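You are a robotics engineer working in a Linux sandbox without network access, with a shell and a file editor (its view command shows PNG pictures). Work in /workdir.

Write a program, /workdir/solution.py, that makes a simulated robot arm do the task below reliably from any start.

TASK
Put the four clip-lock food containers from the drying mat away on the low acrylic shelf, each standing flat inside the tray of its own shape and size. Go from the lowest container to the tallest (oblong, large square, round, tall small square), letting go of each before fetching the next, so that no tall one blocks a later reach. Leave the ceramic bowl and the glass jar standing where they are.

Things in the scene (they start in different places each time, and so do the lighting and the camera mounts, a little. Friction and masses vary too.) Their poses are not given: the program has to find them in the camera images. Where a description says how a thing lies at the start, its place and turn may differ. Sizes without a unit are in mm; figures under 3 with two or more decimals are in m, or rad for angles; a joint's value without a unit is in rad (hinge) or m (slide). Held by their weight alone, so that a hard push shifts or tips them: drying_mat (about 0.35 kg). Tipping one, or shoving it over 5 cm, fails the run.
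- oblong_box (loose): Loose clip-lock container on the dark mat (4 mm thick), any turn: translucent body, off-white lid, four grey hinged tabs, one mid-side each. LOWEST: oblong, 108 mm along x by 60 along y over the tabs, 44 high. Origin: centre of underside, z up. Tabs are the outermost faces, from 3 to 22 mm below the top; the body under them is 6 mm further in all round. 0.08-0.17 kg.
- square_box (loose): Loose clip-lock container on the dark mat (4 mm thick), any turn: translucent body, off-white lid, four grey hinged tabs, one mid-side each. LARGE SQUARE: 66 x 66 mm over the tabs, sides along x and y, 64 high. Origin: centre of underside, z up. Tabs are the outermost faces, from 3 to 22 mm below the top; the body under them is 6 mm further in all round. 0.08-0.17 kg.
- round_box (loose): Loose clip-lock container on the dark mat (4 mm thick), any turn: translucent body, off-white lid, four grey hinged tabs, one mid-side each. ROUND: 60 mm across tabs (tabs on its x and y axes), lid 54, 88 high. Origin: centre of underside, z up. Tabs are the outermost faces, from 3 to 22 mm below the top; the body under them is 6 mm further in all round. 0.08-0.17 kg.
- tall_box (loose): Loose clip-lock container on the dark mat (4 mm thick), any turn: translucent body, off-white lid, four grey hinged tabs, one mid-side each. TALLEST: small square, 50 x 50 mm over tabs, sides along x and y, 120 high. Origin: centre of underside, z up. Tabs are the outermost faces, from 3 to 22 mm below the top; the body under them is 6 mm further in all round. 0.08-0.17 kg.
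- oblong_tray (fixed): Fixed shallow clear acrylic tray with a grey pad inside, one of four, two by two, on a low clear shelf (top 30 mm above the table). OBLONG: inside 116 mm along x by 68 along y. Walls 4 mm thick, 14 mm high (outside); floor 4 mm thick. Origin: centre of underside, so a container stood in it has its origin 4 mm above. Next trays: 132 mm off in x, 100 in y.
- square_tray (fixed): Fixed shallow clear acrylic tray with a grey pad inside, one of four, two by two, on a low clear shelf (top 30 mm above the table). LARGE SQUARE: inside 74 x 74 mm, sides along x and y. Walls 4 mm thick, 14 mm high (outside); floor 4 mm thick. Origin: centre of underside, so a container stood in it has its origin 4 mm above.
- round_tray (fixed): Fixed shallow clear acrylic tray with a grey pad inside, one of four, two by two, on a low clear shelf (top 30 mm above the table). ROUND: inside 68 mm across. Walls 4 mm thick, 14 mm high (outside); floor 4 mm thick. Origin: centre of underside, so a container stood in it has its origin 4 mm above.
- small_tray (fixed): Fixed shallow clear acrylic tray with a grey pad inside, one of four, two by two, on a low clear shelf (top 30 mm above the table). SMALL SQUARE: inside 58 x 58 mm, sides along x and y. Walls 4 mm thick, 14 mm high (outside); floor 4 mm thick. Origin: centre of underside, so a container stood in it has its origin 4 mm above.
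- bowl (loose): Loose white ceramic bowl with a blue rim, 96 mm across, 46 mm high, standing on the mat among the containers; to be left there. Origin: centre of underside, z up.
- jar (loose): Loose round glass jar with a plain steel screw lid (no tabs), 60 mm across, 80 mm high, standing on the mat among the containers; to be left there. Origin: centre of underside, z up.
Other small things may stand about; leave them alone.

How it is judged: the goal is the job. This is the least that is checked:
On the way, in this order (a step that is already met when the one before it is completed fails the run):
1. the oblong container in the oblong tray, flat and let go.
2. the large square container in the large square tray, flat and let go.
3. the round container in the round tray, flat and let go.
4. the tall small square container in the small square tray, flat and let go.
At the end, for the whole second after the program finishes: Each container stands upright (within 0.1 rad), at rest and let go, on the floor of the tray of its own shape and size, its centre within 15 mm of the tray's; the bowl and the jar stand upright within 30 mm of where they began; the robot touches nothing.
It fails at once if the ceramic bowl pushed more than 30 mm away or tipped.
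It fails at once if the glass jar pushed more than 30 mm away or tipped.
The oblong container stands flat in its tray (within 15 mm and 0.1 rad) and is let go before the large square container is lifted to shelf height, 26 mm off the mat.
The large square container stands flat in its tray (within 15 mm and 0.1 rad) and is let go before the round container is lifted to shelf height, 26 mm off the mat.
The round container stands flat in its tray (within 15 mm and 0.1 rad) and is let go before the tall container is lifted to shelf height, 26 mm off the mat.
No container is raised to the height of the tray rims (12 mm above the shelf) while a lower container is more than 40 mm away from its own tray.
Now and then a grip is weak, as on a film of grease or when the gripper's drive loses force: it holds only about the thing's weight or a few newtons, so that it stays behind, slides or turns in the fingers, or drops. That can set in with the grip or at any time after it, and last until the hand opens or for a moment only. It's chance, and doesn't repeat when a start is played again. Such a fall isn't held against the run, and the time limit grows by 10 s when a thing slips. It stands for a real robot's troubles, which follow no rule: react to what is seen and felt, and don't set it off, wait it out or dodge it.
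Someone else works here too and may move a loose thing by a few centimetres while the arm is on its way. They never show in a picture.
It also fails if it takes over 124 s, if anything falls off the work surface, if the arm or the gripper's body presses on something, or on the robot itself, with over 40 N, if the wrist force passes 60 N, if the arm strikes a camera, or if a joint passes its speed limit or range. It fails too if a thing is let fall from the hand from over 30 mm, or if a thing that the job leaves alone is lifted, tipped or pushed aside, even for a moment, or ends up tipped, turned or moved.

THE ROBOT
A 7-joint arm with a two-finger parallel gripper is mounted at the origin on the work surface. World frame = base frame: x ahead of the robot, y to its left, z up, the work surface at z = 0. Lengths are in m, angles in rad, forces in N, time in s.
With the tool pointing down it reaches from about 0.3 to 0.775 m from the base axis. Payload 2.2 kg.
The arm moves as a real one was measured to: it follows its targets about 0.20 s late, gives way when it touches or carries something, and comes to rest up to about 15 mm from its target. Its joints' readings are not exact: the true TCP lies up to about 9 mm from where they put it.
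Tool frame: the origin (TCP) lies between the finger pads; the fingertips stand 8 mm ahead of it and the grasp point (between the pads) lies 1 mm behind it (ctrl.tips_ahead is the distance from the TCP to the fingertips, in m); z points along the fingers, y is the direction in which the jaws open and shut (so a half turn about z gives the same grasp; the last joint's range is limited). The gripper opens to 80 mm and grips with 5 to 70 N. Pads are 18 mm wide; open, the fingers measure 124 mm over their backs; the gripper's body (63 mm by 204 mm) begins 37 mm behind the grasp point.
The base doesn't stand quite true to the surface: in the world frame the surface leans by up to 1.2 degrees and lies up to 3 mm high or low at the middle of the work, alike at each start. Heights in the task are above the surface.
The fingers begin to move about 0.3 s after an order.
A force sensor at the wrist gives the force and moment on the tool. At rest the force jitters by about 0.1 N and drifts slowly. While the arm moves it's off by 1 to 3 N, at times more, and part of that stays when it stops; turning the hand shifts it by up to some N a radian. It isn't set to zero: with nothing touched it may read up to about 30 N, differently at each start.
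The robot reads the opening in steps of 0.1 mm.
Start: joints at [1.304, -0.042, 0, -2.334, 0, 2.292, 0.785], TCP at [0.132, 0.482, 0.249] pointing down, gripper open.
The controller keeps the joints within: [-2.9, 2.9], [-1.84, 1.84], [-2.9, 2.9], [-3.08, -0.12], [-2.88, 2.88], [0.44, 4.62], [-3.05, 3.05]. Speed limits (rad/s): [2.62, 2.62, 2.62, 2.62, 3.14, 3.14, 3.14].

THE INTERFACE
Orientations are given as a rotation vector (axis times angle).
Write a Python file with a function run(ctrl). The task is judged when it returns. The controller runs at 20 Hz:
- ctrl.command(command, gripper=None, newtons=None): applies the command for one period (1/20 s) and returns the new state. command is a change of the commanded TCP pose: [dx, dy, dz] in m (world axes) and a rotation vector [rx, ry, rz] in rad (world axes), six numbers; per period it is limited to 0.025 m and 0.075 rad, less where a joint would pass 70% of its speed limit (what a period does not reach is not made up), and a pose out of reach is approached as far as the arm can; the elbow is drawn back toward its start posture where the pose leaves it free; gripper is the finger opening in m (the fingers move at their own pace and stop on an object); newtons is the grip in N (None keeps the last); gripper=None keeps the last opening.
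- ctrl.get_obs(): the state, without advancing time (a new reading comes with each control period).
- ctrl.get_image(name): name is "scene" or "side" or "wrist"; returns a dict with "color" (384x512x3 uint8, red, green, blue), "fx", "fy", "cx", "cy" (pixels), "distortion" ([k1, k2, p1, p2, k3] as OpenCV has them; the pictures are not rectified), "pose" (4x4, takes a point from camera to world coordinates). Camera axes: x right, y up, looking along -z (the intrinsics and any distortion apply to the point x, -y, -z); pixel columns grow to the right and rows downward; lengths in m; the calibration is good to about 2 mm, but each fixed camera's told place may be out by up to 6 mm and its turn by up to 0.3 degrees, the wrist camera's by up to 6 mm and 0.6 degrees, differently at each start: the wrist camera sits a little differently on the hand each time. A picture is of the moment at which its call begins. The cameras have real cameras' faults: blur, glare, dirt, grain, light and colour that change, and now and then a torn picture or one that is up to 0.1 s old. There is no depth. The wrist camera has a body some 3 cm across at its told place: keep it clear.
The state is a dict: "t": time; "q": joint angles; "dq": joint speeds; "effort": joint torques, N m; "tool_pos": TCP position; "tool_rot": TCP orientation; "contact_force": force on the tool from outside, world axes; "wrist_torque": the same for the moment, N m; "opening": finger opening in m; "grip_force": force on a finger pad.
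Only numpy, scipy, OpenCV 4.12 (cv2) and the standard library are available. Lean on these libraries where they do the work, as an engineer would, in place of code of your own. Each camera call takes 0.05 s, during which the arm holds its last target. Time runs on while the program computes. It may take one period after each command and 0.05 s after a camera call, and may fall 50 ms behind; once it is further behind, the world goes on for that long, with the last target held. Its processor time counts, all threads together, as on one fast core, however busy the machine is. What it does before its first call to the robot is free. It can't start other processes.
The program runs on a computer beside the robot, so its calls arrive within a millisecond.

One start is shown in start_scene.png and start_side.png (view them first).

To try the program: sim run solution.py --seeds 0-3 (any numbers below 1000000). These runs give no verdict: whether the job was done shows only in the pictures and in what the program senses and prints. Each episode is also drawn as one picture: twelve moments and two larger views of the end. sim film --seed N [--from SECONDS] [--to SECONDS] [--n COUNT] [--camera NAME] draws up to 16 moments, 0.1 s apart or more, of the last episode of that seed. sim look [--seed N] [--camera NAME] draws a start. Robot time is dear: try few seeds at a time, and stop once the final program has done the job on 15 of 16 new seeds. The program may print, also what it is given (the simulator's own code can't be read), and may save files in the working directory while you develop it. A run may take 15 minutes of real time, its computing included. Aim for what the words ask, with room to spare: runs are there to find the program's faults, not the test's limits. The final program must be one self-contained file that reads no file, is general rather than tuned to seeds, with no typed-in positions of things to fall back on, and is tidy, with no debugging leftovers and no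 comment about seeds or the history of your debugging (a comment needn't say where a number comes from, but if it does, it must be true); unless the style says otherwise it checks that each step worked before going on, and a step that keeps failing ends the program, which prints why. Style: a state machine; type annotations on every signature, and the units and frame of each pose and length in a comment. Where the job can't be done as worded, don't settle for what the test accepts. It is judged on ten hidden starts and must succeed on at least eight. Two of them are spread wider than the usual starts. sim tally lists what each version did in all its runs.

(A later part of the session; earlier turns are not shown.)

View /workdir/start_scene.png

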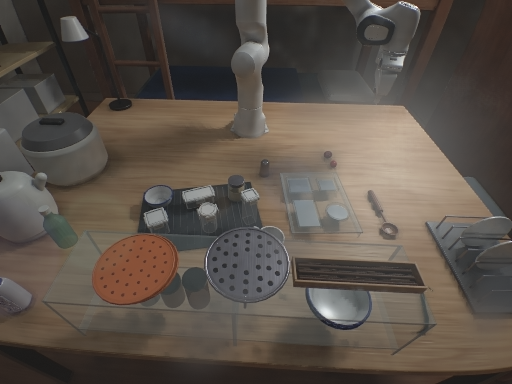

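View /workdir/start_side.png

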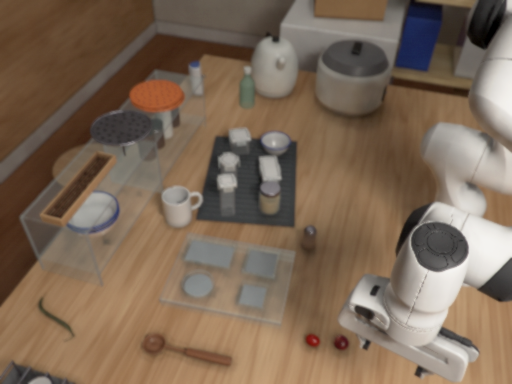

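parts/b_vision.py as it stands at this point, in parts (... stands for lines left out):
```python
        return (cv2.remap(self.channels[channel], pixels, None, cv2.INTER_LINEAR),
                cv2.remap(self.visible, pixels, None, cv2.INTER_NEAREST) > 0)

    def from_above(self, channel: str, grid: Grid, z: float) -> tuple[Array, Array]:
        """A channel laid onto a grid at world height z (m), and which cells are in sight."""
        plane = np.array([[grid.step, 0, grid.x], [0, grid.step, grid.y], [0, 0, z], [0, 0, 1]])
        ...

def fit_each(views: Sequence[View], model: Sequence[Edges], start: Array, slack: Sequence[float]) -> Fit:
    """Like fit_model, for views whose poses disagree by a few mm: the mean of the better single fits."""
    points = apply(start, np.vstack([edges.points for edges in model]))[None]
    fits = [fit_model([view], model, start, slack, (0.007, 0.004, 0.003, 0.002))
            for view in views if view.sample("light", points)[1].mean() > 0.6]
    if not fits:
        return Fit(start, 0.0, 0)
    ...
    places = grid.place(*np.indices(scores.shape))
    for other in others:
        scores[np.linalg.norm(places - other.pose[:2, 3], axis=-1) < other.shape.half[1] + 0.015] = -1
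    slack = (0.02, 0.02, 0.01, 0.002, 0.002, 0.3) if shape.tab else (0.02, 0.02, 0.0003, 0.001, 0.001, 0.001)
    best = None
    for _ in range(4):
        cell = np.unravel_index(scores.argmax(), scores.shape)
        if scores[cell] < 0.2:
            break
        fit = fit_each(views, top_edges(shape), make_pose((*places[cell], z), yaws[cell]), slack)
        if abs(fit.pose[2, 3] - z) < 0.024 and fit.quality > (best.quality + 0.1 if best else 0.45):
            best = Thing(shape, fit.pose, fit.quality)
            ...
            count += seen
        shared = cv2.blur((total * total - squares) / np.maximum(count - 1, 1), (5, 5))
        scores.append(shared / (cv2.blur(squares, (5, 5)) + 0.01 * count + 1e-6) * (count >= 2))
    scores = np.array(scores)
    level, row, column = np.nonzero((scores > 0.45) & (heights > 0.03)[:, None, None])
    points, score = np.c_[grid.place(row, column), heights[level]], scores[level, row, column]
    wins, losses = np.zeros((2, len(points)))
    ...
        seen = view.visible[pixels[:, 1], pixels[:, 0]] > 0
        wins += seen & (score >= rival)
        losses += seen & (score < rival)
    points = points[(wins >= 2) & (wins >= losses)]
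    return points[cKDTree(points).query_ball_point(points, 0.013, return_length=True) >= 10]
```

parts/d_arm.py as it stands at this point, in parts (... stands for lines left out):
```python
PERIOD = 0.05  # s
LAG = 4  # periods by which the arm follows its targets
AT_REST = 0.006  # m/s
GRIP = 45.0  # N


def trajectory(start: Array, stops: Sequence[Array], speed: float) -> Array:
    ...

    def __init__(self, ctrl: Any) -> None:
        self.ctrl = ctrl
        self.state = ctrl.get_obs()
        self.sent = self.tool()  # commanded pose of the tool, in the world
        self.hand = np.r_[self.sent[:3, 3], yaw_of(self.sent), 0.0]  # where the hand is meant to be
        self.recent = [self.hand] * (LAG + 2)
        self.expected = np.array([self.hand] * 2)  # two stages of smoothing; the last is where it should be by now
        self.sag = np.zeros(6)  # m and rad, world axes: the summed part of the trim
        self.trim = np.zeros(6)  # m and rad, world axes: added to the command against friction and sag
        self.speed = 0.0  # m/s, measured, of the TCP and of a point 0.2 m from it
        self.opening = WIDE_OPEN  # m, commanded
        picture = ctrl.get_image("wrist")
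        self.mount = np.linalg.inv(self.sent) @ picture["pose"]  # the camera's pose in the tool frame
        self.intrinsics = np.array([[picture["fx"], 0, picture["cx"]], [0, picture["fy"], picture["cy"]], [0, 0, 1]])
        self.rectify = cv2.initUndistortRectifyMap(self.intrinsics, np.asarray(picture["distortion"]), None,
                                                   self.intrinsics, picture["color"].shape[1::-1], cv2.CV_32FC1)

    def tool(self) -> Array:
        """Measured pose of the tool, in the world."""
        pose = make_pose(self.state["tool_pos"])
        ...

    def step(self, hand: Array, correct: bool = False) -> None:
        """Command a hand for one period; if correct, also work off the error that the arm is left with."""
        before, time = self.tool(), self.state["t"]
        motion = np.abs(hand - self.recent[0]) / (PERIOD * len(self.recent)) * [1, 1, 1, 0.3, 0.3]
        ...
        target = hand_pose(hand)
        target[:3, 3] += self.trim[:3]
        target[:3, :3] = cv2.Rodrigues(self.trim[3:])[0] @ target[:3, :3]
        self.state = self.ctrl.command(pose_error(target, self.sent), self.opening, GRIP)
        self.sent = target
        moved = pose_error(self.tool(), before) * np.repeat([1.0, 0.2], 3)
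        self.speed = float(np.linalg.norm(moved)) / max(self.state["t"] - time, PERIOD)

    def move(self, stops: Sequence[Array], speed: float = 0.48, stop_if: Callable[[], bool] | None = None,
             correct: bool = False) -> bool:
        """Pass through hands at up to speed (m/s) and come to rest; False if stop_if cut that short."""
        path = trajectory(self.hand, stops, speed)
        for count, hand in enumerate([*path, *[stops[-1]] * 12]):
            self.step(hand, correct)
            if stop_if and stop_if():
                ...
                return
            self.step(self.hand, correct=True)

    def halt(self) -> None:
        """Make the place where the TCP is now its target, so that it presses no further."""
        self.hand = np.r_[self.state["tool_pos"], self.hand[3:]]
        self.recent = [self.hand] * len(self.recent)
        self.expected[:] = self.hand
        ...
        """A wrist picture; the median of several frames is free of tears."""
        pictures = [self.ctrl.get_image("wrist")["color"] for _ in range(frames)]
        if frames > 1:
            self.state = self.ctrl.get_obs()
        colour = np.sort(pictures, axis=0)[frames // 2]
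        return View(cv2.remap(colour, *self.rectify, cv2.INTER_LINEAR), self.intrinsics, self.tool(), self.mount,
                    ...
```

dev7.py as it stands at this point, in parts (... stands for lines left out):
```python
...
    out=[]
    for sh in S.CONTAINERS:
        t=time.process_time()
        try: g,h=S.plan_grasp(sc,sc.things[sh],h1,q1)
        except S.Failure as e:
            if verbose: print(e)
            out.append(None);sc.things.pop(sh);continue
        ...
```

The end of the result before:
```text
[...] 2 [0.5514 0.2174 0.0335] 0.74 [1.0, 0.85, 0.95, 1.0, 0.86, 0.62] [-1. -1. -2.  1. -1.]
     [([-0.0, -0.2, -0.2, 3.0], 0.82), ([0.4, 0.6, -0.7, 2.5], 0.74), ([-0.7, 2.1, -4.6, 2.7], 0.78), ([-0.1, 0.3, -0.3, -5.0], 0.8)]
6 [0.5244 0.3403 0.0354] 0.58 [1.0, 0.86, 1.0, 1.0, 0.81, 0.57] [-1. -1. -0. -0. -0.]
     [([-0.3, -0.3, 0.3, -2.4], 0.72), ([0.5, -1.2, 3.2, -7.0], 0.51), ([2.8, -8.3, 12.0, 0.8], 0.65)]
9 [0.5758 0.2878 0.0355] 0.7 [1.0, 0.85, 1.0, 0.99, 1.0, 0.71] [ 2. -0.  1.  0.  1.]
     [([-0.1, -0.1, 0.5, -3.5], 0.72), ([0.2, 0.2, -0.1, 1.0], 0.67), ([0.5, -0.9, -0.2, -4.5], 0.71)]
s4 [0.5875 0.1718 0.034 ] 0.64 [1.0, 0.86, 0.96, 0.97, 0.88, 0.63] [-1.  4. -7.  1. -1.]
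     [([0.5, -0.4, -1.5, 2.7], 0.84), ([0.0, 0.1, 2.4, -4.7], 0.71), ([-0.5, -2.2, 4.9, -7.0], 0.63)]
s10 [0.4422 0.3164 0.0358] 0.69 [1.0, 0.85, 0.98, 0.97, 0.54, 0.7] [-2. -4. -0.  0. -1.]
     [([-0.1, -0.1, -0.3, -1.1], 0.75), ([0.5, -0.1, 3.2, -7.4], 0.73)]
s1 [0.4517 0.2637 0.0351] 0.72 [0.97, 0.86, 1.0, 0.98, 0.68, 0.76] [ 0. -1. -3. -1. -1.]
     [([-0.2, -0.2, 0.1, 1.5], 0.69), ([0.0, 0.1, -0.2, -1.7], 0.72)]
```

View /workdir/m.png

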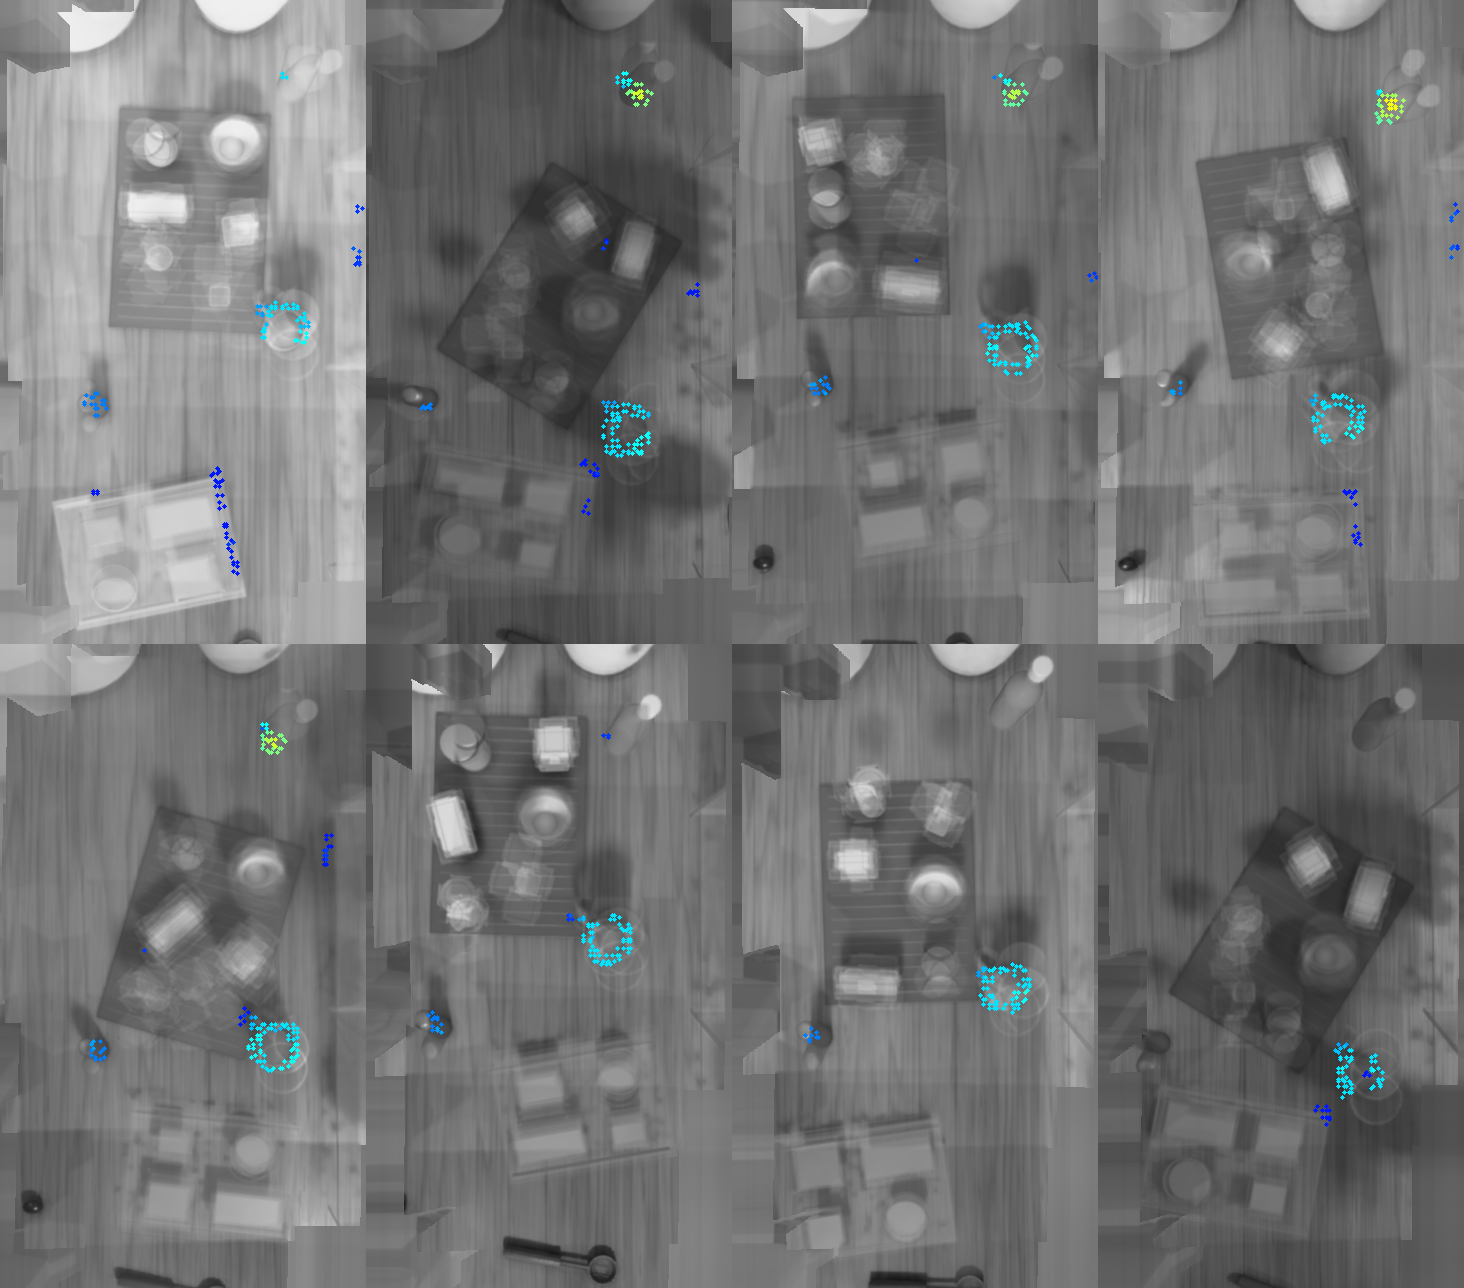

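```bash
cd /workdir; python3 - <<'E'
from ed import edit
edit('parts/b_vision.py',
(("    for view in views:\n        shade","    scores = np.array(scores)\n"),'''    for view in views:
        both = view.channels["both"]
        view.channels["detail"] = np.tanh(8 * (cv2.GaussianBlur(both, (0, 0), 1.6) - cv2.GaussianBlur(both, (0, 0), 4)))
    scores = []
    for z in heights:
        total, squares = np.zeros((2, *grid.size[::-1], 2), np.float32)
        count = np.zeros(grid.size[::-1], np.float32)
        for view in views:
            detail, seen = view.from_above("detail", grid, z)
            cv2.accumulate(detail, total, seen)
            cv2.accumulateSquare(detail, squares, seen)
            count += seen
        power = squares[..., 0] + squares[..., 1]
        shared = cv2.blur((total[..., 0] ** 2 + total[..., 1] ** 2 - power) / np.maximum(count - 1, 1), (5, 5))
        scores.append(shared / (cv2.blur(power, (5, 5)) + 0.02 * count + 1e-6) * (count >= 2))
'''),
(("    points = points[(wins",None),'''    return points[(wins >= 2) & (wins >= losses)]
'''))
edit('parts/c_plan.py',
("axis=1) > 0.016]\n","axis=1) > 0.02]\n        points = points[cKDTree(points).query_ball_point(points, 0.013, return_length=True) >= 8]\n"),
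("border = np.maximum(clearance(hands, BODY_BOXES, fence()), 0.0)\n    return np.minimum(body, fingers + 0.002), crowding(body, 0.018) + crowding(fingers, 0.010) + crowding(border, 0.02)",
 "border = clearance(hands, BODY_BOXES, fence())\n    return (np.min([body, fingers + 0.002, border + 0.006], axis=0),\n            crowding(body, 0.018) + crowding(fingers, 0.010) + crowding(border + 0.006, 0.018))"),
("# The arm's modified","# rad, true joint angle less its reading: fitted so that wrist pictures from many poses agree.\nJOINT_OFFSETS = np.array([0.0, 0.0, 0.0, 0.0, 0.017, -0.016, -0.018])\n# The arm's modified"),
)
edit('parts/d_arm.py',
(("        self.state = ctrl.get_obs()","        self.recent = ["),'''        self.read(ctrl.get_obs())
        self.sent = self.told  # commanded pose of the tool, in the world as the controller has it
        self.hand = np.r_[self.tool[:3, 3], yaw_of(self.tool), 0.0]  # where the hand is meant to be
'''),
("        self.opening = WIDE_OPEN  # m, commanded\n","        self.opening = WIDE_OPEN  # m, commanded\n        self.grip = GRIP  # N, commanded\n"),
(("    def tool(self)","    def force"),'''    def read(self, state: dict[str, Any]) -> None:
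        """Take in a new reading."""
        self.state = state
        self.told = link_poses(state["q"])[7]  # pose of the tool in the world, by the joints' readings
        self.tool = link_poses(state["q"] + JOINT_OFFSETS)[7]  # the same, corrected

'''),
("self.tool()","self.tool"),
('''        self.state = self.ctrl.command(pose_error(target, self.sent), self.opening, GRIP)
''','''        target = target @ np.linalg.inv(self.tool) @ self.told
        self.read(self.ctrl.command(pose_error(target, self.sent), self.opening, self.grip))
'''),
('np.r_[self.state["tool_pos"], self.hand[3:]]','np.r_[self.tool[:3, 3], self.hand[3:]]'),
("self.state = self.ctrl.get_obs()","self.read(self.ctrl.get_obs())"),
)
s=open('harness.txt').read().replace("arm.tool()","arm.tool").replace("L = dict(","L = dict(fixed=True, ")
open('harness.txt','w').write(s)
E
cat > parts/e_task.py <<'E'


# ------------------------------------------------------------------------------ the state machine
# Points (m, world x and y) over which the camera passes to see the work area from several sides.
SURVEY_STOPS = ((0.50, 0.30), (0.52, 0.11), (0.46, -0.12), (0.46, -0.32), (0.58, -0.44), (0.65, -0.32),
                (0.60, -0.14), (0.65, 0.04))
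SURVEY_HEIGHT = 0.46  # m, of the camera over the surface
CAMERA_LEAN = 0.36  # rad, the hand's lean at which the camera looks straight down
BUMP = 8.0  # N, a change of force that means the hand has met something
EMPTY = 0.032  # m, an opening narrower than any part of a container
MAX_TRIES = 6  # approaches to one container


class State(Enum):
    SURVEY = auto()
    INSPECT = auto()
    APPROACH = auto()
    GRASP = auto()
    CARRY = auto()
    SET_DOWN = auto()
    PUT_BACK = auto()
    RELEASE = auto()
    SEARCH = auto()
    REVIEW = auto()
    DONE = auto()


def refit(view: View, thing: Thing) -> Thing | None:
    """A standing thing's pose afresh from a close view, if it is still within a few mm of where it was."""
    fit = fit_model([view], top_edges(thing.shape), thing.pose, standing_slack(thing.shape), (0.008, 0.005, 0.003, 0.002))
    good = fit.sight > 25 and fit.quality > (0.55 if thing.shape.tab else 0.45)
    return Thing(thing.shape, fit.pose, fit.quality) if good else None


def relocate(view: View, thing: Thing, scene: Scene) -> Thing | None:
    """A standing thing's pose afresh from a close view, even if someone has moved it by some cm."""
    found = refit(view, thing)
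    if found and found.quality > (0.75 if thing.shape.tab else 0.45):
        return found
    others = [other for other in scene.things.values() if other.shape is not thing.shape]
    return find_thing([view], thing.shape, area_round(thing.pose, 0.13), thing.pose[2, 3], others) or found


class Job:
    """One method per state; each does its step, checks it and returns the next state."""

    def __init__(self, ctrl: Any) -> None:
        self.arm = Arm(ctrl)
        self.scene: Scene
        self.grasp: Grasp
        self.shape = CONTAINERS[0]  # the container being worked on
        self.pick = self.arm.hand  # the hand that takes it
        self.held = np.eye(4)  # its pose in the tool frame while it is held
        self.tries = dict.fromkeys(CONTAINERS, 0)
        self.handlers: dict[State, Callable[[], State]] = {
            State.SURVEY: self.survey, State.INSPECT: self.inspect, State.APPROACH: self.approach,
            State.GRASP: self.take, State.CARRY: self.carry, State.SET_DOWN: self.set_down,
            State.PUT_BACK: self.put_back, State.RELEASE: self.release, State.SEARCH: self.search,
            State.REVIEW: self.review}

    # ---- helpers
    def say(self, message: str) -> None:
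        """Print a line of the log."""
        print(f"{self.arm.state['t']:6.1f} s  {self.shape.name} container: {message}")

    def travel(self, end: Array) -> None:
        """Take the empty hand over everything in between to a hand, or to above it if that is not clear."""
        boxes, cloud = BODY_BOXES + finger_boxes(WIDE_OPEN), self.scene.cloud()
        while clearance(end[None], boxes, cloud)[0] < TRAVEL_MARGIN:
            end = raised(end, 0.01)
        self.arm.move(plan_route(self.arm.hand, end, boxes, cloud))

    def sweep(self, stops: Sequence[Sequence[float]]) -> list[View]:
        """Pictures from high above points (m, world x and y), looking straight down."""
        views = []
        for x, y in stops:
            clear = raised(self.arm.hand, max(0.24 - self.arm.hand[2], 0.0))
            self.arm.move([clear, self.arm.hand_viewing((x, y, 0.0), SURVEY_HEIGHT, 0.0, CAMERA_LEAN)])
            views.append(self.arm.look())
        return views

    def see_held(self, view: View, starts: Sequence[Array]) -> Array | None:
        """The held container's pose in the tool frame, fitted from the best of some poses in that frame."""
        along = int(abs(self.held[1, 1]) < 0.7)  # 0 if its y axis runs along the jaws, 1 if its x axis does
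        slack = np.array([0.002, 0.002, 0.01, 0.003, 0.003, 0.03])
        slack[1 - along], slack[3 + along] = 0.01, 0.1
        fits = [fit_model([view], top_edges(self.shape), view.tool @ start, slack) for start in starts]
        fit = max(fits, key=lambda fit: fit.quality * min(fit.sight, 40))
        return np.linalg.inv(view.tool) @ fit.pose if fit.quality > 0.55 and fit.sight >= 15 else None

    def find_held(self, view: View) -> Array | None:
        """Like see_held, for a container that may have slid down or swung about the jaws' axis."""
        down = view.tool[2, :3] * -1.0
        starts = []
        for slide, swing in itertools.product((0.0, 0.006, 0.012, 0.018), np.arange(-0.9, 0.91, 0.15)):
            shift = make_pose(slide * down)
            shift[:3, :3] = cv2.Rodrigues(np.array([0.0, swing, 0.0]))[0]
            starts.append(shift @ self.held)
        return self.see_held(view, starts)

    def has_shifted(self, held: Array | None) -> bool:
        """Whether a pose in the tool frame (None: out of sight) differs from the one the container had."""
        if held is None:
            return True
        error = pose_error(held, self.held)
        return bool(np.linalg.norm(error[:3]) > 0.006 or abs(error[4]) > 0.13)

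    def refit_shelf(self, view: View) -> bool:
        """Place the shelf afresh from a close view; False if containers hide too much of the pads."""
        shelf = self.scene.shelf
        for thing in self.scene.things.values():
            if gap(thing.pose, shelf.pose) < 0.25:
                view.hide(thing.pose, solid(thing.shape) + [[-0.002], [0.002]])
        fit = fit_model([view], shelf.edges(), shelf.pose, (0.003, 0.003, 0.0001, 0.0003, 0.0003, 0.001),
                        (0.007, 0.005, 0.003, 0.002))
        if fit.quality < 0.4 or fit.quality * fit.sight < 20 or gap(fit.pose, shelf.pose) > 0.008:
            return False
        shelf.pose = fit.pose
        return True

    def in_tray(self, thing: Thing) -> bool:
        """Whether a container stands flat on the floor of its tray."""
        offset = np.linalg.inv(self.scene.shelf.tray(thing.shape)) @ thing.pose
        return bool(np.abs(offset[:2, 3]).max() < 0.011 and offset[2, 3] < thing.shape.height + 0.007
                    and tilt_of(offset) < (0.09 if thing.shape.turn == np.pi else 0.14))

    def next_container(self, when_none: State) -> State:
        """Turn to the lowest container that is not in its tray."""
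        for shape in CONTAINERS:
            if not self.in_tray(self.scene.things[shape]):
                self.shape = shape
                return State.INSPECT
        return when_none

    def lower(self, hand: Array, speed: float) -> bool:
        """Go down to a hand at up to speed (m/s); False, and at rest, if the hand met something first."""
        before = self.arm.force()
        if self.arm.move([hand], speed, lambda: np.linalg.norm(self.arm.force() - before) > BUMP, correct=True):
            return True
        self.arm.halt()
        return False

    def touch_down(self, hand: Array) -> bool:
        """Lower the held container until it is supported, at most to a hand; False if that was not felt."""
        arm, forces = self.arm, [self.arm.force()[2]] * 8
        for z in [*np.arange(arm.hand[2], hand[2], -0.03 * PERIOD), *[hand[2]] * (LAG + 2)]:
            arm.step(np.r_[hand[:2], z, hand[3:]], correct=True)
            forces.append(arm.force()[2])
            if min(forces[-2:]) - np.median(forces[-12:-4]) > 2.0 and forces[-1] - forces[0] > 3.0:
                arm.halt()
                return True
        return False

    # ---- states
    def survey(self) -> State:
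        """Calibrate the wrist camera, then find the things, the trays and the clutter."""
        start = self.arm.look()
        views = self.sweep(SURVEY_STOPS)
        mount = calibrate_mount([start, *views[:2]])
        if mount is None:
            mount = calibrate_mount(views)
        if mount is None:
            raise Failure("the fingers cannot be made out in the wrist picture")
        self.arm.mount = mount
        for view in views:
            view.set_mount(mount)
        shelf = find_shelf(views)
        if shelf is None:
            raise Failure("the trays cannot be found")
        things: dict[Shape, Thing] = {}
        for shape in (*CONTAINERS[::-1], BOWL, JAR):
            mat = [thing.pose[2, 3] - thing.shape.height for thing in things.values()] or [MAT_TOP]
            thing = find_thing(views, shape, WORK_AREA, np.mean(mat) + shape.height, list(things.values()))
            if thing:
                things[shape] = thing
            elif shape.tab:
                raise Failure(f"the {shape.name} container cannot be found")
        align_views(views, list(things.values()), shelf)
        self.scene = Scene(things, shelf)
        self.scene.map_clutter(views)  # this also covers a bowl or jar that was not recognised
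        return State.INSPECT

    def inspect(self) -> State:
        """Look at the container and its neighbours from close by, and choose the grasp."""
        arm, things = self.arm, self.scene.things
        self.tries[self.shape] += 1
        if self.tries[self.shape] > MAX_TRIES:
            raise Failure(f"the {self.shape.name} container is not in its tray after {MAX_TRIES} tries")
        arm.opening, arm.grip = WIDE_OPEN, GRIP
        plan = plan_grasp(self.scene, things[self.shape], arm.hand, arm.state["q"])
        self.travel(arm.hand_viewing(things[self.shape].pose[:3, 3], 0.25, *(plan[1][3:] if plan else (0.0, 0.0))))
        view = arm.look()
        target = relocate(view, things[self.shape], self.scene)
        if target is None:
            self.say("not where it was")
            return State.SEARCH
        things[self.shape] = target
        for thing in list(things.values()):
            if thing is not target and view.share_seen(apply(thing.pose, top_edges(thing.shape)[0].points)) > 0.6:
                things[thing.shape] = relocate(view, thing, self.scene) or thing
        plan = plan_grasp(self.scene, target, arm.hand, arm.state["q"])
        if plan is None:
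            raise Failure(f"the gripper has no room to take the {self.shape.name} container")
        self.grasp, self.pick = plan
        return State.APPROACH

    def approach(self) -> State:
        """Bring the open fingers just over the lid, aim again, and go down round the container."""
        arm, things = self.arm, self.scene.things
        rise = self.grasp.depth + 0.024
        arm.opening = self.grasp.opening
        above = np.r_[self.pick[:2], arm.hand[2], self.pick[3:]]
        route = plan_route(arm.hand, above, BODY_BOXES + finger_boxes(WIDE_OPEN), self.scene.cloud())
        arm.move([*route[:2], raised(self.pick, rise)], 0.25, correct=True)
        seen = refit(arm.look(), things[self.shape])
        if seen is None or gap(seen.pose, things[self.shape].pose) > 0.006:
            self.say("moved while the hand came down")
            return State.INSPECT
        things[self.shape] = seen
        self.pick = self.grasp.hand(seen.pose, self.pick[3])
        arm.move([raised(self.pick, rise - 0.006)], correct=True, wait=False)
        arm.settle(0.003)
        if not self.lower(self.pick, 0.05):
            self.say("the hand met something on the way down")
            arm.move([raised(self.pick, rise)], 0.1, correct=True)
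            return State.INSPECT
        arm.settle(0.002)
        return State.GRASP

    def take(self) -> State:
        """Close the fingers, and check by their opening and by sight that they hold the container."""
        arm = self.arm
        width = arm.set_opening(0.0)
        self.held = np.linalg.inv(arm.tool) @ self.scene.things[self.shape].pose
        self.held[1, 3] = 0.0
        held = self.see_held(arm.look(), [self.held])
        if held is None or abs(width - self.grasp.width) > 0.007:
            self.say(f"bad grasp, fingers {1000 * width:.0f} mm apart")
            return State.RELEASE
        self.held = held
        return State.CARRY

    def carry(self) -> State:
        """Lift the container and take it to just over its tray, watching that it stays in the fingers."""
        arm, shape = self.arm, self.shape
        placing = plan_placing(self.scene, shape, self.held, self.grasp.opening, arm.hand, arm.state["q"])
        if placing is None:
            self.say("cannot be set down as it is held")
            return State.RELEASE
        load = apply(self.held, corners(solid(shape)))
        boxes = [*BODY_BOXES, *finger_boxes(self.grasp.width), np.array([load.min(axis=0), load.max(axis=0)])]
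        route = plan_route(raised(arm.hand, 0.02), raised(placing, HOVER), boxes, self.scene.cloud(without=shape))
        periods = itertools.count()

        def in_trouble() -> bool:
            if arm.state["opening"] < EMPTY:
                return True
            shifted = next(periods) % 4 == 3 and all(
                self.has_shifted(self.see_held(arm.look(1), [self.held])) for _ in range(2))
            weak = arm.state["grip_force"] < 0.5 * GRIP
            if shifted or weak:
                arm.grip = MAX_GRIP
            return (shifted or weak) and np.linalg.norm(arm.hand[:2] - self.pick[:2]) < 0.012

        if arm.move(route, 0.42, in_trouble):
            return State.SET_DOWN
        if np.linalg.norm(arm.hand[:2] - self.pick[:2]) < 0.012:
            self.say("slips as it is lifted")
            return State.PUT_BACK
        self.say("fell from the fingers")
        self.scene.things[shape] = Thing(shape, make_pose((*arm.tool[:2, 3], shape.height)))
        return State.SEARCH

    def set_down(self) -> State:
        """Aim by what is seen of the container and the trays, and lower it onto the tray's floor."""
        arm, shape = self.arm, self.shape
        view = arm.look()
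        held = self.see_held(view, [self.held])
        if self.has_shifted(held):
            self.say("has shifted in the fingers")
            held = self.find_held(view)
        if held is not None:
            self.held = held
        self.scene.things[shape] = Thing(shape, view.tool @ self.held)
        if not self.refit_shelf(view):
            self.say("no refit")
        target = self.scene.shelf.tray(shape) @ make_pose((0, 0, shape.height))
        place = hand_over(self.held, target, arm.hand[3], shape.turn)
        arm.move([raised(place, HOVER - 0.006)], 0.1, correct=True, wait=False)
        arm.settle(0.003)
        if not self.touch_down(raised(place, -0.010)):
            self.say("felt no floor")
        return State.RELEASE

    def put_back(self) -> State:
        """Take a slipping container straight back down to where it stood."""
        arm = self.arm
        arm.stop()
        if arm.state["opening"] > EMPTY:
            self.lower(self.pick, 0.12)
        return State.RELEASE

    def release(self) -> State:
        """Let go, rise clear, and see where the container stands."""
        arm, things = self.arm, self.scene.things
        if arm.state["opening"] > EMPTY:
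            things[self.shape] = Thing(self.shape, arm.tool @ self.held)
        arm.set_opening(self.grasp.opening)
        arm.move([raised(arm.hand, self.grasp.depth + 0.035)], 0.1, correct=True)
        fit = fit_model([arm.look()], top_edges(self.shape), things[self.shape].pose, (0.02, 0.02, 0.02, 0.05, 0.05, 0.3),
                        (0.010, 0.006, 0.003, 0.002))
        if fit.quality < 0.55:
            return State.INSPECT
        things[self.shape] = Thing(self.shape, fit.pose, fit.quality)
        if self.in_tray(things[self.shape]):
            self.say("stands in its tray")
        return self.next_container(State.REVIEW)

    def search(self) -> State:
        """Find a container that has been lost from sight."""
        arm, things, shape = self.arm, self.scene.things, self.shape
        arm.opening = WIDE_OPEN
        arm.stop()
        x, y = np.clip(things[shape].pose[:2, 3], (0.42, -0.36), (0.58, 0.34))
        views = self.sweep([(x, y - 0.08), (x + 0.07, y), (x, y + 0.08)])
        others = [thing for thing in things.values() if thing.shape is not shape]
        for floor in (0.0, TRAY_FLOOR):
            found = find_thing(views, shape, WORK_AREA, floor + shape.height, others)
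            if found:
                things[shape] = found
                return self.next_container(State.REVIEW)
        raise Failure(f"the {shape.name} container cannot be found standing")

    def review(self) -> State:
        """Check from above that all four still stand in their trays."""
        things = self.scene.things
        self.travel(self.arm.hand_viewing(self.scene.shelf.pose[:3, 3], 0.40, 0.0, CAMERA_LEAN))
        view = self.arm.look()
        for shape in CONTAINERS:
            self.shape, seen = shape, relocate(view, things[shape], self.scene)
            if seen is None:
                return State.SEARCH
            if gap(seen.pose, things[shape].pose) > 0.012:
                things[shape] = seen
        return self.next_container(State.DONE)


def run(ctrl: Any) -> None:
    """Put the four containers away; if a step keeps failing, stop and print why."""
    job, state = Job(ctrl), State.SURVEY
    try:
        while state is not State.DONE:
            state = job.handlers[state]()
        print("Done: all four containers stand in their trays.")
    except Failure as failure:
        print(f"Stopped in state {state.name}: {failure}.")
E
python3 - <<'E'
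from ed import edit
edit('parts/e_task.py',
('''        along = int(abs(self.held[1, 1]) < 0.7)  # 0 if its y axis runs along the jaws, 1 if its x axis does
        slack = np.array([0.002, 0.002, 0.01, 0.003, 0.003, 0.03])
        slack[1 - along], slack[3 + along] = 0.01, 0.1
''','''        jaws = int(abs(self.held[1, 1]) > 0.7)  # which of its axes runs along the jaws
        slack = np.array([0.01, 0.01, 0.01, 0.003, 0.003, 0.03])
        slack[jaws], slack[3 + jaws] = 0.002, 0.1
'''))
edit('parts/b_vision.py',
("    def from_above(",'''    def share_seen(self, points: Array) -> float:
        """Which share of some world points (m) is in sight."""
        return float(self.sample("light", points[None])[1].mean())

    def from_above('''),
("points = apply(start, np.vstack([edges.points for edges in model]))[None]","points = apply(start, model[0].points)"),
('view.sample("light", points)[1].mean() > 0.6]','view.share_seen(points) > 0.6]'),
("    slack = (0.02, 0.02, 0.01, 0.002, 0.002, 0.3) if shape.tab else (0.02, 0.02, 0.0003, 0.001, 0.001, 0.001)\n",""),
("make_pose((*places[cell], z), yaws[cell]), slack)","make_pose((*places[cell], z), yaws[cell]), standing_slack(shape))"),
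("def draw(",'''def standing_slack(shape: Shape) -> tuple[float, ...]:
    """How far a standing thing may shift (m) and turn (rad) in a fit; only a lid's size tells its height."""
    return (0.02, 0.02, 0.01, 0.002, 0.002, 0.3) if shape.tab else (0.02, 0.02, 0.0003, 0.001, 0.001, 0.001)


def draw('''))
edit('parts/c_plan.py',
("joints: Array) -> tuple[Array, float] | None:\n    \"\"\"The hand that stands a container in its tray, and its cost; None","joints: Array) -> Array | None:\n    \"\"\"The hand that stands a container in its tray; None"),
("return hands[index], float(costs[index])","return hands[index]"),
("grasps[index].opening, hand, reached):","grasps[index].opening, hand, reached) is not None:"),
("-> tuple[Grasp, Array]:","-> tuple[Grasp, Array] | None:"),
('    raise Failure(f"the gripper has no room to take the {thing.shape.name} container")','    return None'))
edit('parts/d_arm.py',
("GRIP = 45.0  # N","GRIP = 45.0  # N\nMAX_GRIP = 70.0  # N"),
("correct: bool = False) -> bool:\n        \"\"\"Pass through hands at up to speed (m/s) and come to rest; False","correct: bool = False, wait: bool = True) -> bool:\n        \"\"\"Pass through hands at up to speed (m/s) and, if wait, come to rest; False"),
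("*[stops[-1]] * 12]","*[stops[-1]] * (12 if wait else 2)]"),
("    def halt(self)",'''    def stop(self) -> None:
        """Brake smoothly from whatever motion is being commanded."""
        motion = self.recent[-1] - self.recent[-2]
        for share in (0.6, 0.3):
            self.step(self.hand + share * motion)

    def halt(self)'''))
E
sed -i 's/try: g,h=S.plan_grasp(sc,sc.things\[sh\],h1,q1)/try: g,h=S.plan_grasp(sc,sc.things[sh],h1,q1)/; s/except S.Failure as e/except TypeError as e/' dev7.py
python3 dev13.py 0 1 2 6 9 s4 s10 s1 | grep -v '^  '; time ./go.sh 0 1 2 3
```

View /workdir/m.png

```text
0 [0.471  0.3262 0.0372] 0.63 [0.91, 0.72, 0.86, 0.68, 0.72, 0.73] [-4. -2. -4. -2. -3.]
1 [0.4518 0.2642 0.0346] 0.69 [0.96, 0.84, 1.0, 1.0, 0.63, 0.62] [-1.  1. -1. -0. -1.]
2 [0.5514 0.2174 0.0335] 0.74 [1.0, 0.85, 0.95, 1.0, 0.86, 0.62] [-1. -1. -2.  1. -1.]
6 [0.5244 0.3403 0.0354] 0.58 [1.0, 0.86, 1.0, 1.0, 0.81, 0.57] [-1. -1. -0. -0. -0.]
9 [0.5758 0.2878 0.0355] 0.7 [1.0, 0.85, 1.0, 0.99, 1.0, 0.71] [ 2. -0.  1.  0.  1.]
s4 [0.5875 0.1718 0.034 ] 0.64 [1.0, 0.83, 0.96, 0.97, 0.88, 0.62] [-1.  3. -7.  1. -1.]
s10 [0.4422 0.3164 0.0358] 0.69 [1.0, 0.85, 0.98, 0.97, 0.54, 0.7] [-2. -4. -0.  0. -1.]
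s1 [0.4517 0.2637 0.0351] 0.72 [0.97, 0.86, 1.0, 0.98, 0.68, 0.76] [ 0. -1. -3. -1. -1.]
seed 0: ran (24.29 s, 1.79 s of it while the program computed)
  peaks (forces smoothed over 0.04 s; joint_speed as a share of its limit): {'wrist_N': 2.09, 'joint_speed': 0.68}
  printed:
       [0.0-13.8] survey mount [ 3.8 -2.2  2.8] [('tall square', [594.0, -130.0, 117.0], 0.9), ('round', [487.0, -198.0, 86.0], 0.74), ('large square', [628.0, -246.0, 61.0], 0.71), ('oblong', [486.0, -284.0, 41.0], 0.65), ('bowl', [616.0, -393.0, 44.0], 0.85), ('jar', [490.0, -390.0, 78.0], 0.69)]
      17.9 s  oblong container: not where it was
       [13.8-17.9] inspect 
    Stopped in state SEARCH: the oblong container cannot be found standing.
seed 0 drawn, picture: /workdir/pics/film_17_0.png
1 run
seed 1: ran (79.56 s, 1.76 s of it while the program computed)
  peaks (forces smoothed over 0.04 s; joint_speed as a share of its limit): {'wrist_N': 5.25, 'joint_speed': 0.69}
  printed:
       [0.0-13.8] survey mount [2.8 3.9 2.1] [('tall square', [464.0, -36.0, 121.0], 0.94), ('round', [472.0, -166.0, 89.0], 0.86), ('large square', [578.0, -262.0, 64.0], 1.0), ('oblong', [677.0, -210.0, 45.0], 0.98), ('bowl', [607.0, -100.0, 46.0], 0.65), ('jar', [535.0, 20.0, 80.0], 0.66)]
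       [13.8-18.0] inspect [ 678.1 -210.2   45. ] q1.00 yaw -1.27 lean 0.45 back 0.008 d 0.005 room [12.7][21.5]
       [18.0-21.6] approach [ 676.4 -210.6   43.6] q1.00 err [ 0.9 -1.1 -1.2 -1.7  2.5  3.2]
       [21.6-22.4] take w 59.7 held [10.2  0.1 -2.2] lean 0.450
      29.6 s  oblong container: felt no floor
       [26.8-29.6] set_down w 59.7 held [10.8  0.1 -2.5] lean 0.455 off [-0.2  0.4 17.9] shelfmove [ 0.7 -0.9  0. ]
      31.6 s  oblong container: stands in its tray
       [29.6-31.6] release off [-2.2  1.  -1.2] tilt 0.004 yaw 0.003 q1.00
       [31.6-34.7] inspect [ 578.1 -262.3   64.1] q1.00 yaw -0.58 lean 0.0 back 0.003 d 0.013 room [40.][40.]
       [34.7-38.4] approach [ 577.6 -263.1   64.9] q1.00 err [ 1.2 -0.6 -1.3 -0.6 -1.6 -0.6]
       [38.4-39.1] take w 65.7 held [  4.   -0.6 -13.2] lean 0.046
       [43.0-44.9] set_down w 65.7 held [  3.8   0.1 -13. ] lean 0.056 off [0.3 0.4 1. ] shelfmove [-1.3 -1.2  0. ]
      47.0 s  large square container: stands in its tray
       [44.9-47.0] release off [ 3.3  0.2 -0.3] tilt 0.010 yaw -0.019 q1.00
       [47.0-49.9] inspect [ 472.4 -169.6   87. ] q0.85 yaw 1.44 lean 0.0 back 0.003 d 0.013 room [19.1][40.]
       [49.9-53.5] approach [ 472.5 -169.3   88.1] q0.88 err [ 0.5 -0.5 -0.8 -2.6  0.2 -1. ]
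       [53.5-54.3] take w 59.7 held [  2.2   0.  -12.9] lean 0.015
      58.5 s  round container: no refit
       [58.3-60.3] set_down w 59.7 held [  2.    0.2 -13. ] lean 0.031 off [0.8 0.  0.1] shelfmove [-1.3 -1.2  0. ]
      62.4 s  round container: stands in its tray
       [60.3-62.4] release off [ 3.1  0.2 -1. ] tilt 0.004 yaw -0.013 q0.83
       [62.4-64.8] inspect [463.9 -36.1 120.5] q1.00 yaw -0.02 lean 0.0 back 0.003 d 0.013 room [40.][39.3]
       [64.8-68.3] approach [464.1 -35.9 122. ] q1.00 err [ 0.3 -0.2 -0.1  1.2 -2.4 -0.4]
       [68.3-69.1] take w 49.7 held [  2.6  -0.1 -13.6] lean 0.041
      72.4 s  tall square container: no refit
       [72.2-74.2] set_down w 49.7 held [  2.7   0.3 -13.8] lean 0.053 off [ 1.3 -0.4  1.7] shelfmove [-1.3 -1.2  0. ]
      76.2 s  tall square container: stands in its tray
       [74.2-76.2] release off [ 7.6 -2.8  0.2] tilt 0.002 yaw -0.149 q1.00
       [76.2-78.2] review 
    Done: all four containers stand in their trays.
seed 1 drawn, picture: /workdir/pics/film_18_1.png
1 run
seed 2: ran (91.02 s, 1.57 s of it while the program computed)
  peaks (forces smoothed over 0.04 s; joint_speed as a share of its limit): {'wrist_N': 6.09, 'joint_speed': 0.54}
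  printed:
       [0.0-13.8] survey mount [ 4.9 -1.4  0.8] [('tall square', [543.0, -282.0, 119.0], 1.0), ('round', [474.0, -367.0, 88.0], 0.91), ('large square', [372.0, -394.0, 62.0], 0.95), ('oblong', [523.0, -147.0, 45.0], 1.0), ('bowl', [391.0, -158.0, 46.0], 0.62), ('jar', [387.0, -289.0, 80.0], 0.6)]
       [13.8-17.4] inspect [ 523.  -145.5   45.5] q1.00 yaw 0.11 lean 0.45 back 0.008 d 0.013 room [12.3][40.]
       [17.4-20.9] approach [ 522.9 -144.9   45.6] q1.00 err [-0.6  0.1 -0.1  4.7 -1.9 -1.3]
       [20.9-21.7] take w 59.7 held [11.7 -0.5 -8.9] lean 0.450
       [27.8-29.6] set_down w 59.5 held [10.9 -0.1 -7.5] lean 0.481 off [ 0.5 -1.3  4. ] shelfmove [ 0.3 -1.4 -0. ]
      31.7 s  oblong container: stands in its tray
       [29.6-31.7] release off [ 0.9 -0.8  3.3] tilt 0.028 yaw 0.014 q1.00
       [31.7-35.3] inspect [ 374.5 -391.6   63.1] q1.00 yaw 1.31 lean 0.45 back 0.003 d 0.013 room [15.6][27.8]
       [35.3-39.5] approach [ 373.6 -391.6   64. ] q1.00 err [ 1.3 -1.4 -0.6 -0.4  3.8 -5.2]
       [39.5-40.2] take w 65.9 held [  7.1  -0.1 -10.8] lean 0.451
       [44.8-46.8] set_down w 65.9 held [  7.1  -0.2 -10.6] lean 0.456 off [ 0.5 -0.5 -1.7] shelfmove [-0.4 -0.1  0. ]
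      49.0 s  large square container: stands in its tray
       [46.8-49.0] release off [ 1.3 -1.   0.3] tilt 0.018 yaw -0.002 q1.00
       [49.0-52.0] inspect [ 473.3 -367.7   86.4] q0.90 yaw 0.66 lean 0.0 back 0.003 d 0.013 room [15.][26.9]
       [52.0-55.4] approach [ 473.2 -366.8   87. ] q0.85 err [ 0.5 -1.1 -0.7 -2.3 -0.6  3.7]
       [55.4-56.1] take w 59.9 held [  1.7   0.1 -12.4] lean 0.038
      56.2 s  round container: slips as it is lifted
       [56.1-56.2] carry 
       [56.2-56.7] put_back 
       [56.7-58.8] release off [ -45.9 -638.5  -35.3] tilt 0.012 yaw -0.716 q0.84
       [58.8-60.4] inspect [ 473.2 -367.1   86.5] q0.98 yaw 0.70 lean 0.0 back 0.003 d 0.013 room [15.][26.4]
       [60.4-63.9] approach [ 472.2 -366.8   86.7] q0.81 err [ 1.3 -0.6 -0.7  0.5 -3.2 -4.2]
       [63.9-64.7] take w 59.7 held [  3.2   0.1 -12.3] lean 0.029
      69.7 s  round container: no refit
       [69.5-71.2] set_down w 59.7 held [  3.2   0.1 -12.3] lean 0.028 off [-0.1 -1.4  0.7] shelfmove [-0.4 -0.1  0. ]
      73.3 s  round container: stands in its tray
       [71.2-73.3] release off [ 3.5 -2.6 -0.3] tilt 0.006 yaw 0.023 q0.88
       [73.3-76.3] inspect [ 542.8 -282.2  118.8] q1.00 yaw 0.39 lean 0.0 back 0.003 d 0.013 room [40.][40.]
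       [76.3-79.9] approach [ 543.  -280.8  120.7] q1.00 err [-0.1 -0.6 -0.7 -4.8  0.4  3.1]
       [79.9-80.7] take w 49.7 held [  1.3  -0.6 -12.4] lean 0.046
       [84.0-85.8] set_down w 49.7 held [  0.9   0.  -12. ] lean 0.038 off [1.2 0.2 0.9] shelfmove [-1.2  0.1  0. ]
      87.8 s  tall square container: stands in its tray
       [85.8-87.8] release off [ 5.5 -1.2  0.6] tilt 0.014 yaw -0.075 q1.00
       [87.8-89.6] review 
    Done: all four containers stand in their trays.
seed 2 drawn, picture: /workdir/pics/film_15_2.png
1 run
seed 3: ran (95.79 s, 1.69 s of it while the program computed)
  peaks (forces smoothed over 0.04 s; joint_speed as a share of its limit): {'wrist_N': 4.96, 'joint_speed': 0.54}
  printed:
       [0.0-13.8] survey mount [-0.  -0.6  3.2] [('tall square', [424.0, -83.0, 120.0], 1.0), ('round', [476.0, -184.0, 88.0], 0.86), ('large square', [454.0, -283.0, 61.0], 0.98), ('oblong', [551.0, -33.0, 46.0], 1.0), ('bowl', [599.0, -172.0, 46.0], 0.83), ('jar', [624.0, -302.0, 80.0], 0.75)]
       [13.8-16.8] inspect [550.6 -33.9  47.3] q1.00 yaw 0.24 lean 0.0 back 0.003 d 0.013 room [18.7][38.6]
       [16.8-20.2] approach [550.9 -34.5  47.3] q1.00 err [ 0.9  0.  -0.9  0.2 -0.7 -1.7]
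       [20.2-21.0] take w 59.8 held [  4.4  -0.2 -12.2] lean -0.018
       [23.3-25.2] set_down w 59.8 held [  4.5   0.1 -11.6] lean -0.036 off [ 1.5 -0.4  0.1] shelfmove [ 0.4 -2.1  0. ]
      27.3 s  oblong container: stands in its tray
       [25.2-27.3] release off [ 0.6 -0.1  0.3] tilt 0.016 yaw -0.012 q1.00
       [27.3-30.4] inspect [ 456.3 -282.7   65.7] q1.00 yaw -1.52 lean 0.0 back 0.003 d 0.013 room [25.][40.]
       [30.4-34.2] approach [ 456.5 -281.5   66.1] q1.00 err [ 1.4 -1.  -1.  -1.8  1.3 -2.6]
       [34.2-35.0] take w 65.7 held [  4.6   0.1 -12.1] lean 0.066
      39.1 s  large square container: no refit
       [38.9-41.2] set_down w 65.7 held [  5.2  -0.4 -13.6] lean 0.065 off [ 0.8 -0.4  2.8] shelfmove [ 0.4 -2.1  0. ]
      43.3 s  large square container: stands in its tray
       [41.2-43.3] release off [ 1. -3. -0.] tilt 0.059 yaw 0.005 q1.00
       [43.3-45.7] inspect [ 477.1 -185.5   91.3] q0.92 yaw -1.47 lean 0.0 back 0.003 d 0.013 room [36.9][32.9]
       [45.7-49.4] approach [ 476.6 -183.1   88.7] q0.95 err [ 1.7 -0.9 -0.7 -3.6  0.9 -1.3]
       [49.4-50.2] take w 59.9 held [  4.5   0.3 -11.9] lean 0.024
      50.2 s  round container: slips as it is lifted
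       [50.2-50.2] carry 
       [50.2-50.7] put_back 
       [50.7-52.8] release off [-119.4 -459.4  -34.3] tilt 0.029 yaw 0.082 q0.96
       [52.8-54.3] inspect [ 476.3 -184.4   88.4] q0.97 yaw -1.46 lean 0.0 back 0.003 d 0.013 room [36.4][31.2]
       [54.3-57.8] approach [ 475.1 -184.    87.7] q0.91 err [ 1.9 -0.6 -0.3  0.9 -2.4 -2. ]
       [57.8-58.6] take w 59.7 held [  3.7   0.4 -12.9] lean 0.037
       [62.5-64.4] set_down w 59.7 held [  3.8   0.3 -13. ] lean 0.055 off [ 0.8 -1.8 -0. ] shelfmove [-0.3 -1.9  0. ]
       [64.4-66.4] release off [ 0.8 -1.8 -0. ] tilt 0.013 yaw 0.006 q0.00
       [66.4-67.9] inspect [584.5 271.  121. ] q0.84 yaw -1.53 lean 0.0 back 0.003 d 0.013 room [40.][40.]
       [67.9-72.1] approach [583.6 269.9 123.3] q0.91 err [ 1.8  1.1 -0.6  2.7  0.6 -0.7]
       [72.1-72.9] take w 59.8 held [  1.7   0.4 -11.5] lean 0.030
       [74.2-76.4] set_down w 59.8 held [  1.4   0.4 -11.4] lean 0.057 off [-0.2 -0.2 -0. ] shelfmove [-0.9 -1.8  0. ]
      78.5 s  round container: stands in its tray
       [76.4-78.5] release off [ 0.5 -7.2  6.6] tilt 0.053 yaw 0.059 q0.58
       [78.5-81.1] inspect [425.  -84.4 123. ] q1.00 yaw -0.75 lean 0.0 back 0.003 d 0.013 room [40.][40.]
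       [81.1-84.8] approach [425.4 -84.  124. ] q0.98 err [ 0.8 -0.3  0.3 -0.2 -2.2 -0.1]
       [84.8-85.6] take w 49.7 held [  2.4  -0.1 -11.6] lean 0.045
       [88.7-90.5] set_down w 49.7 held [  2.3   0.1 -11.3] lean 0.045 off [1.1 0.1 0.5] shelfmove [ 0.3 -3.3  0. ]
      92.5 s  tall square container: stands in its tray
       [90.5-92.5] release off [ 6.1 -0.1  0.6] tilt 0.004 yaw -0.029 q1.00
       [92.5-94.4] review 
    Done: all four containers stand in their trays.
seed 3 drawn, picture: /workdir/pics/film_16_3.png
1 run

real	2m11.318s
user	0m0.139s
sys	0m0.045s
```

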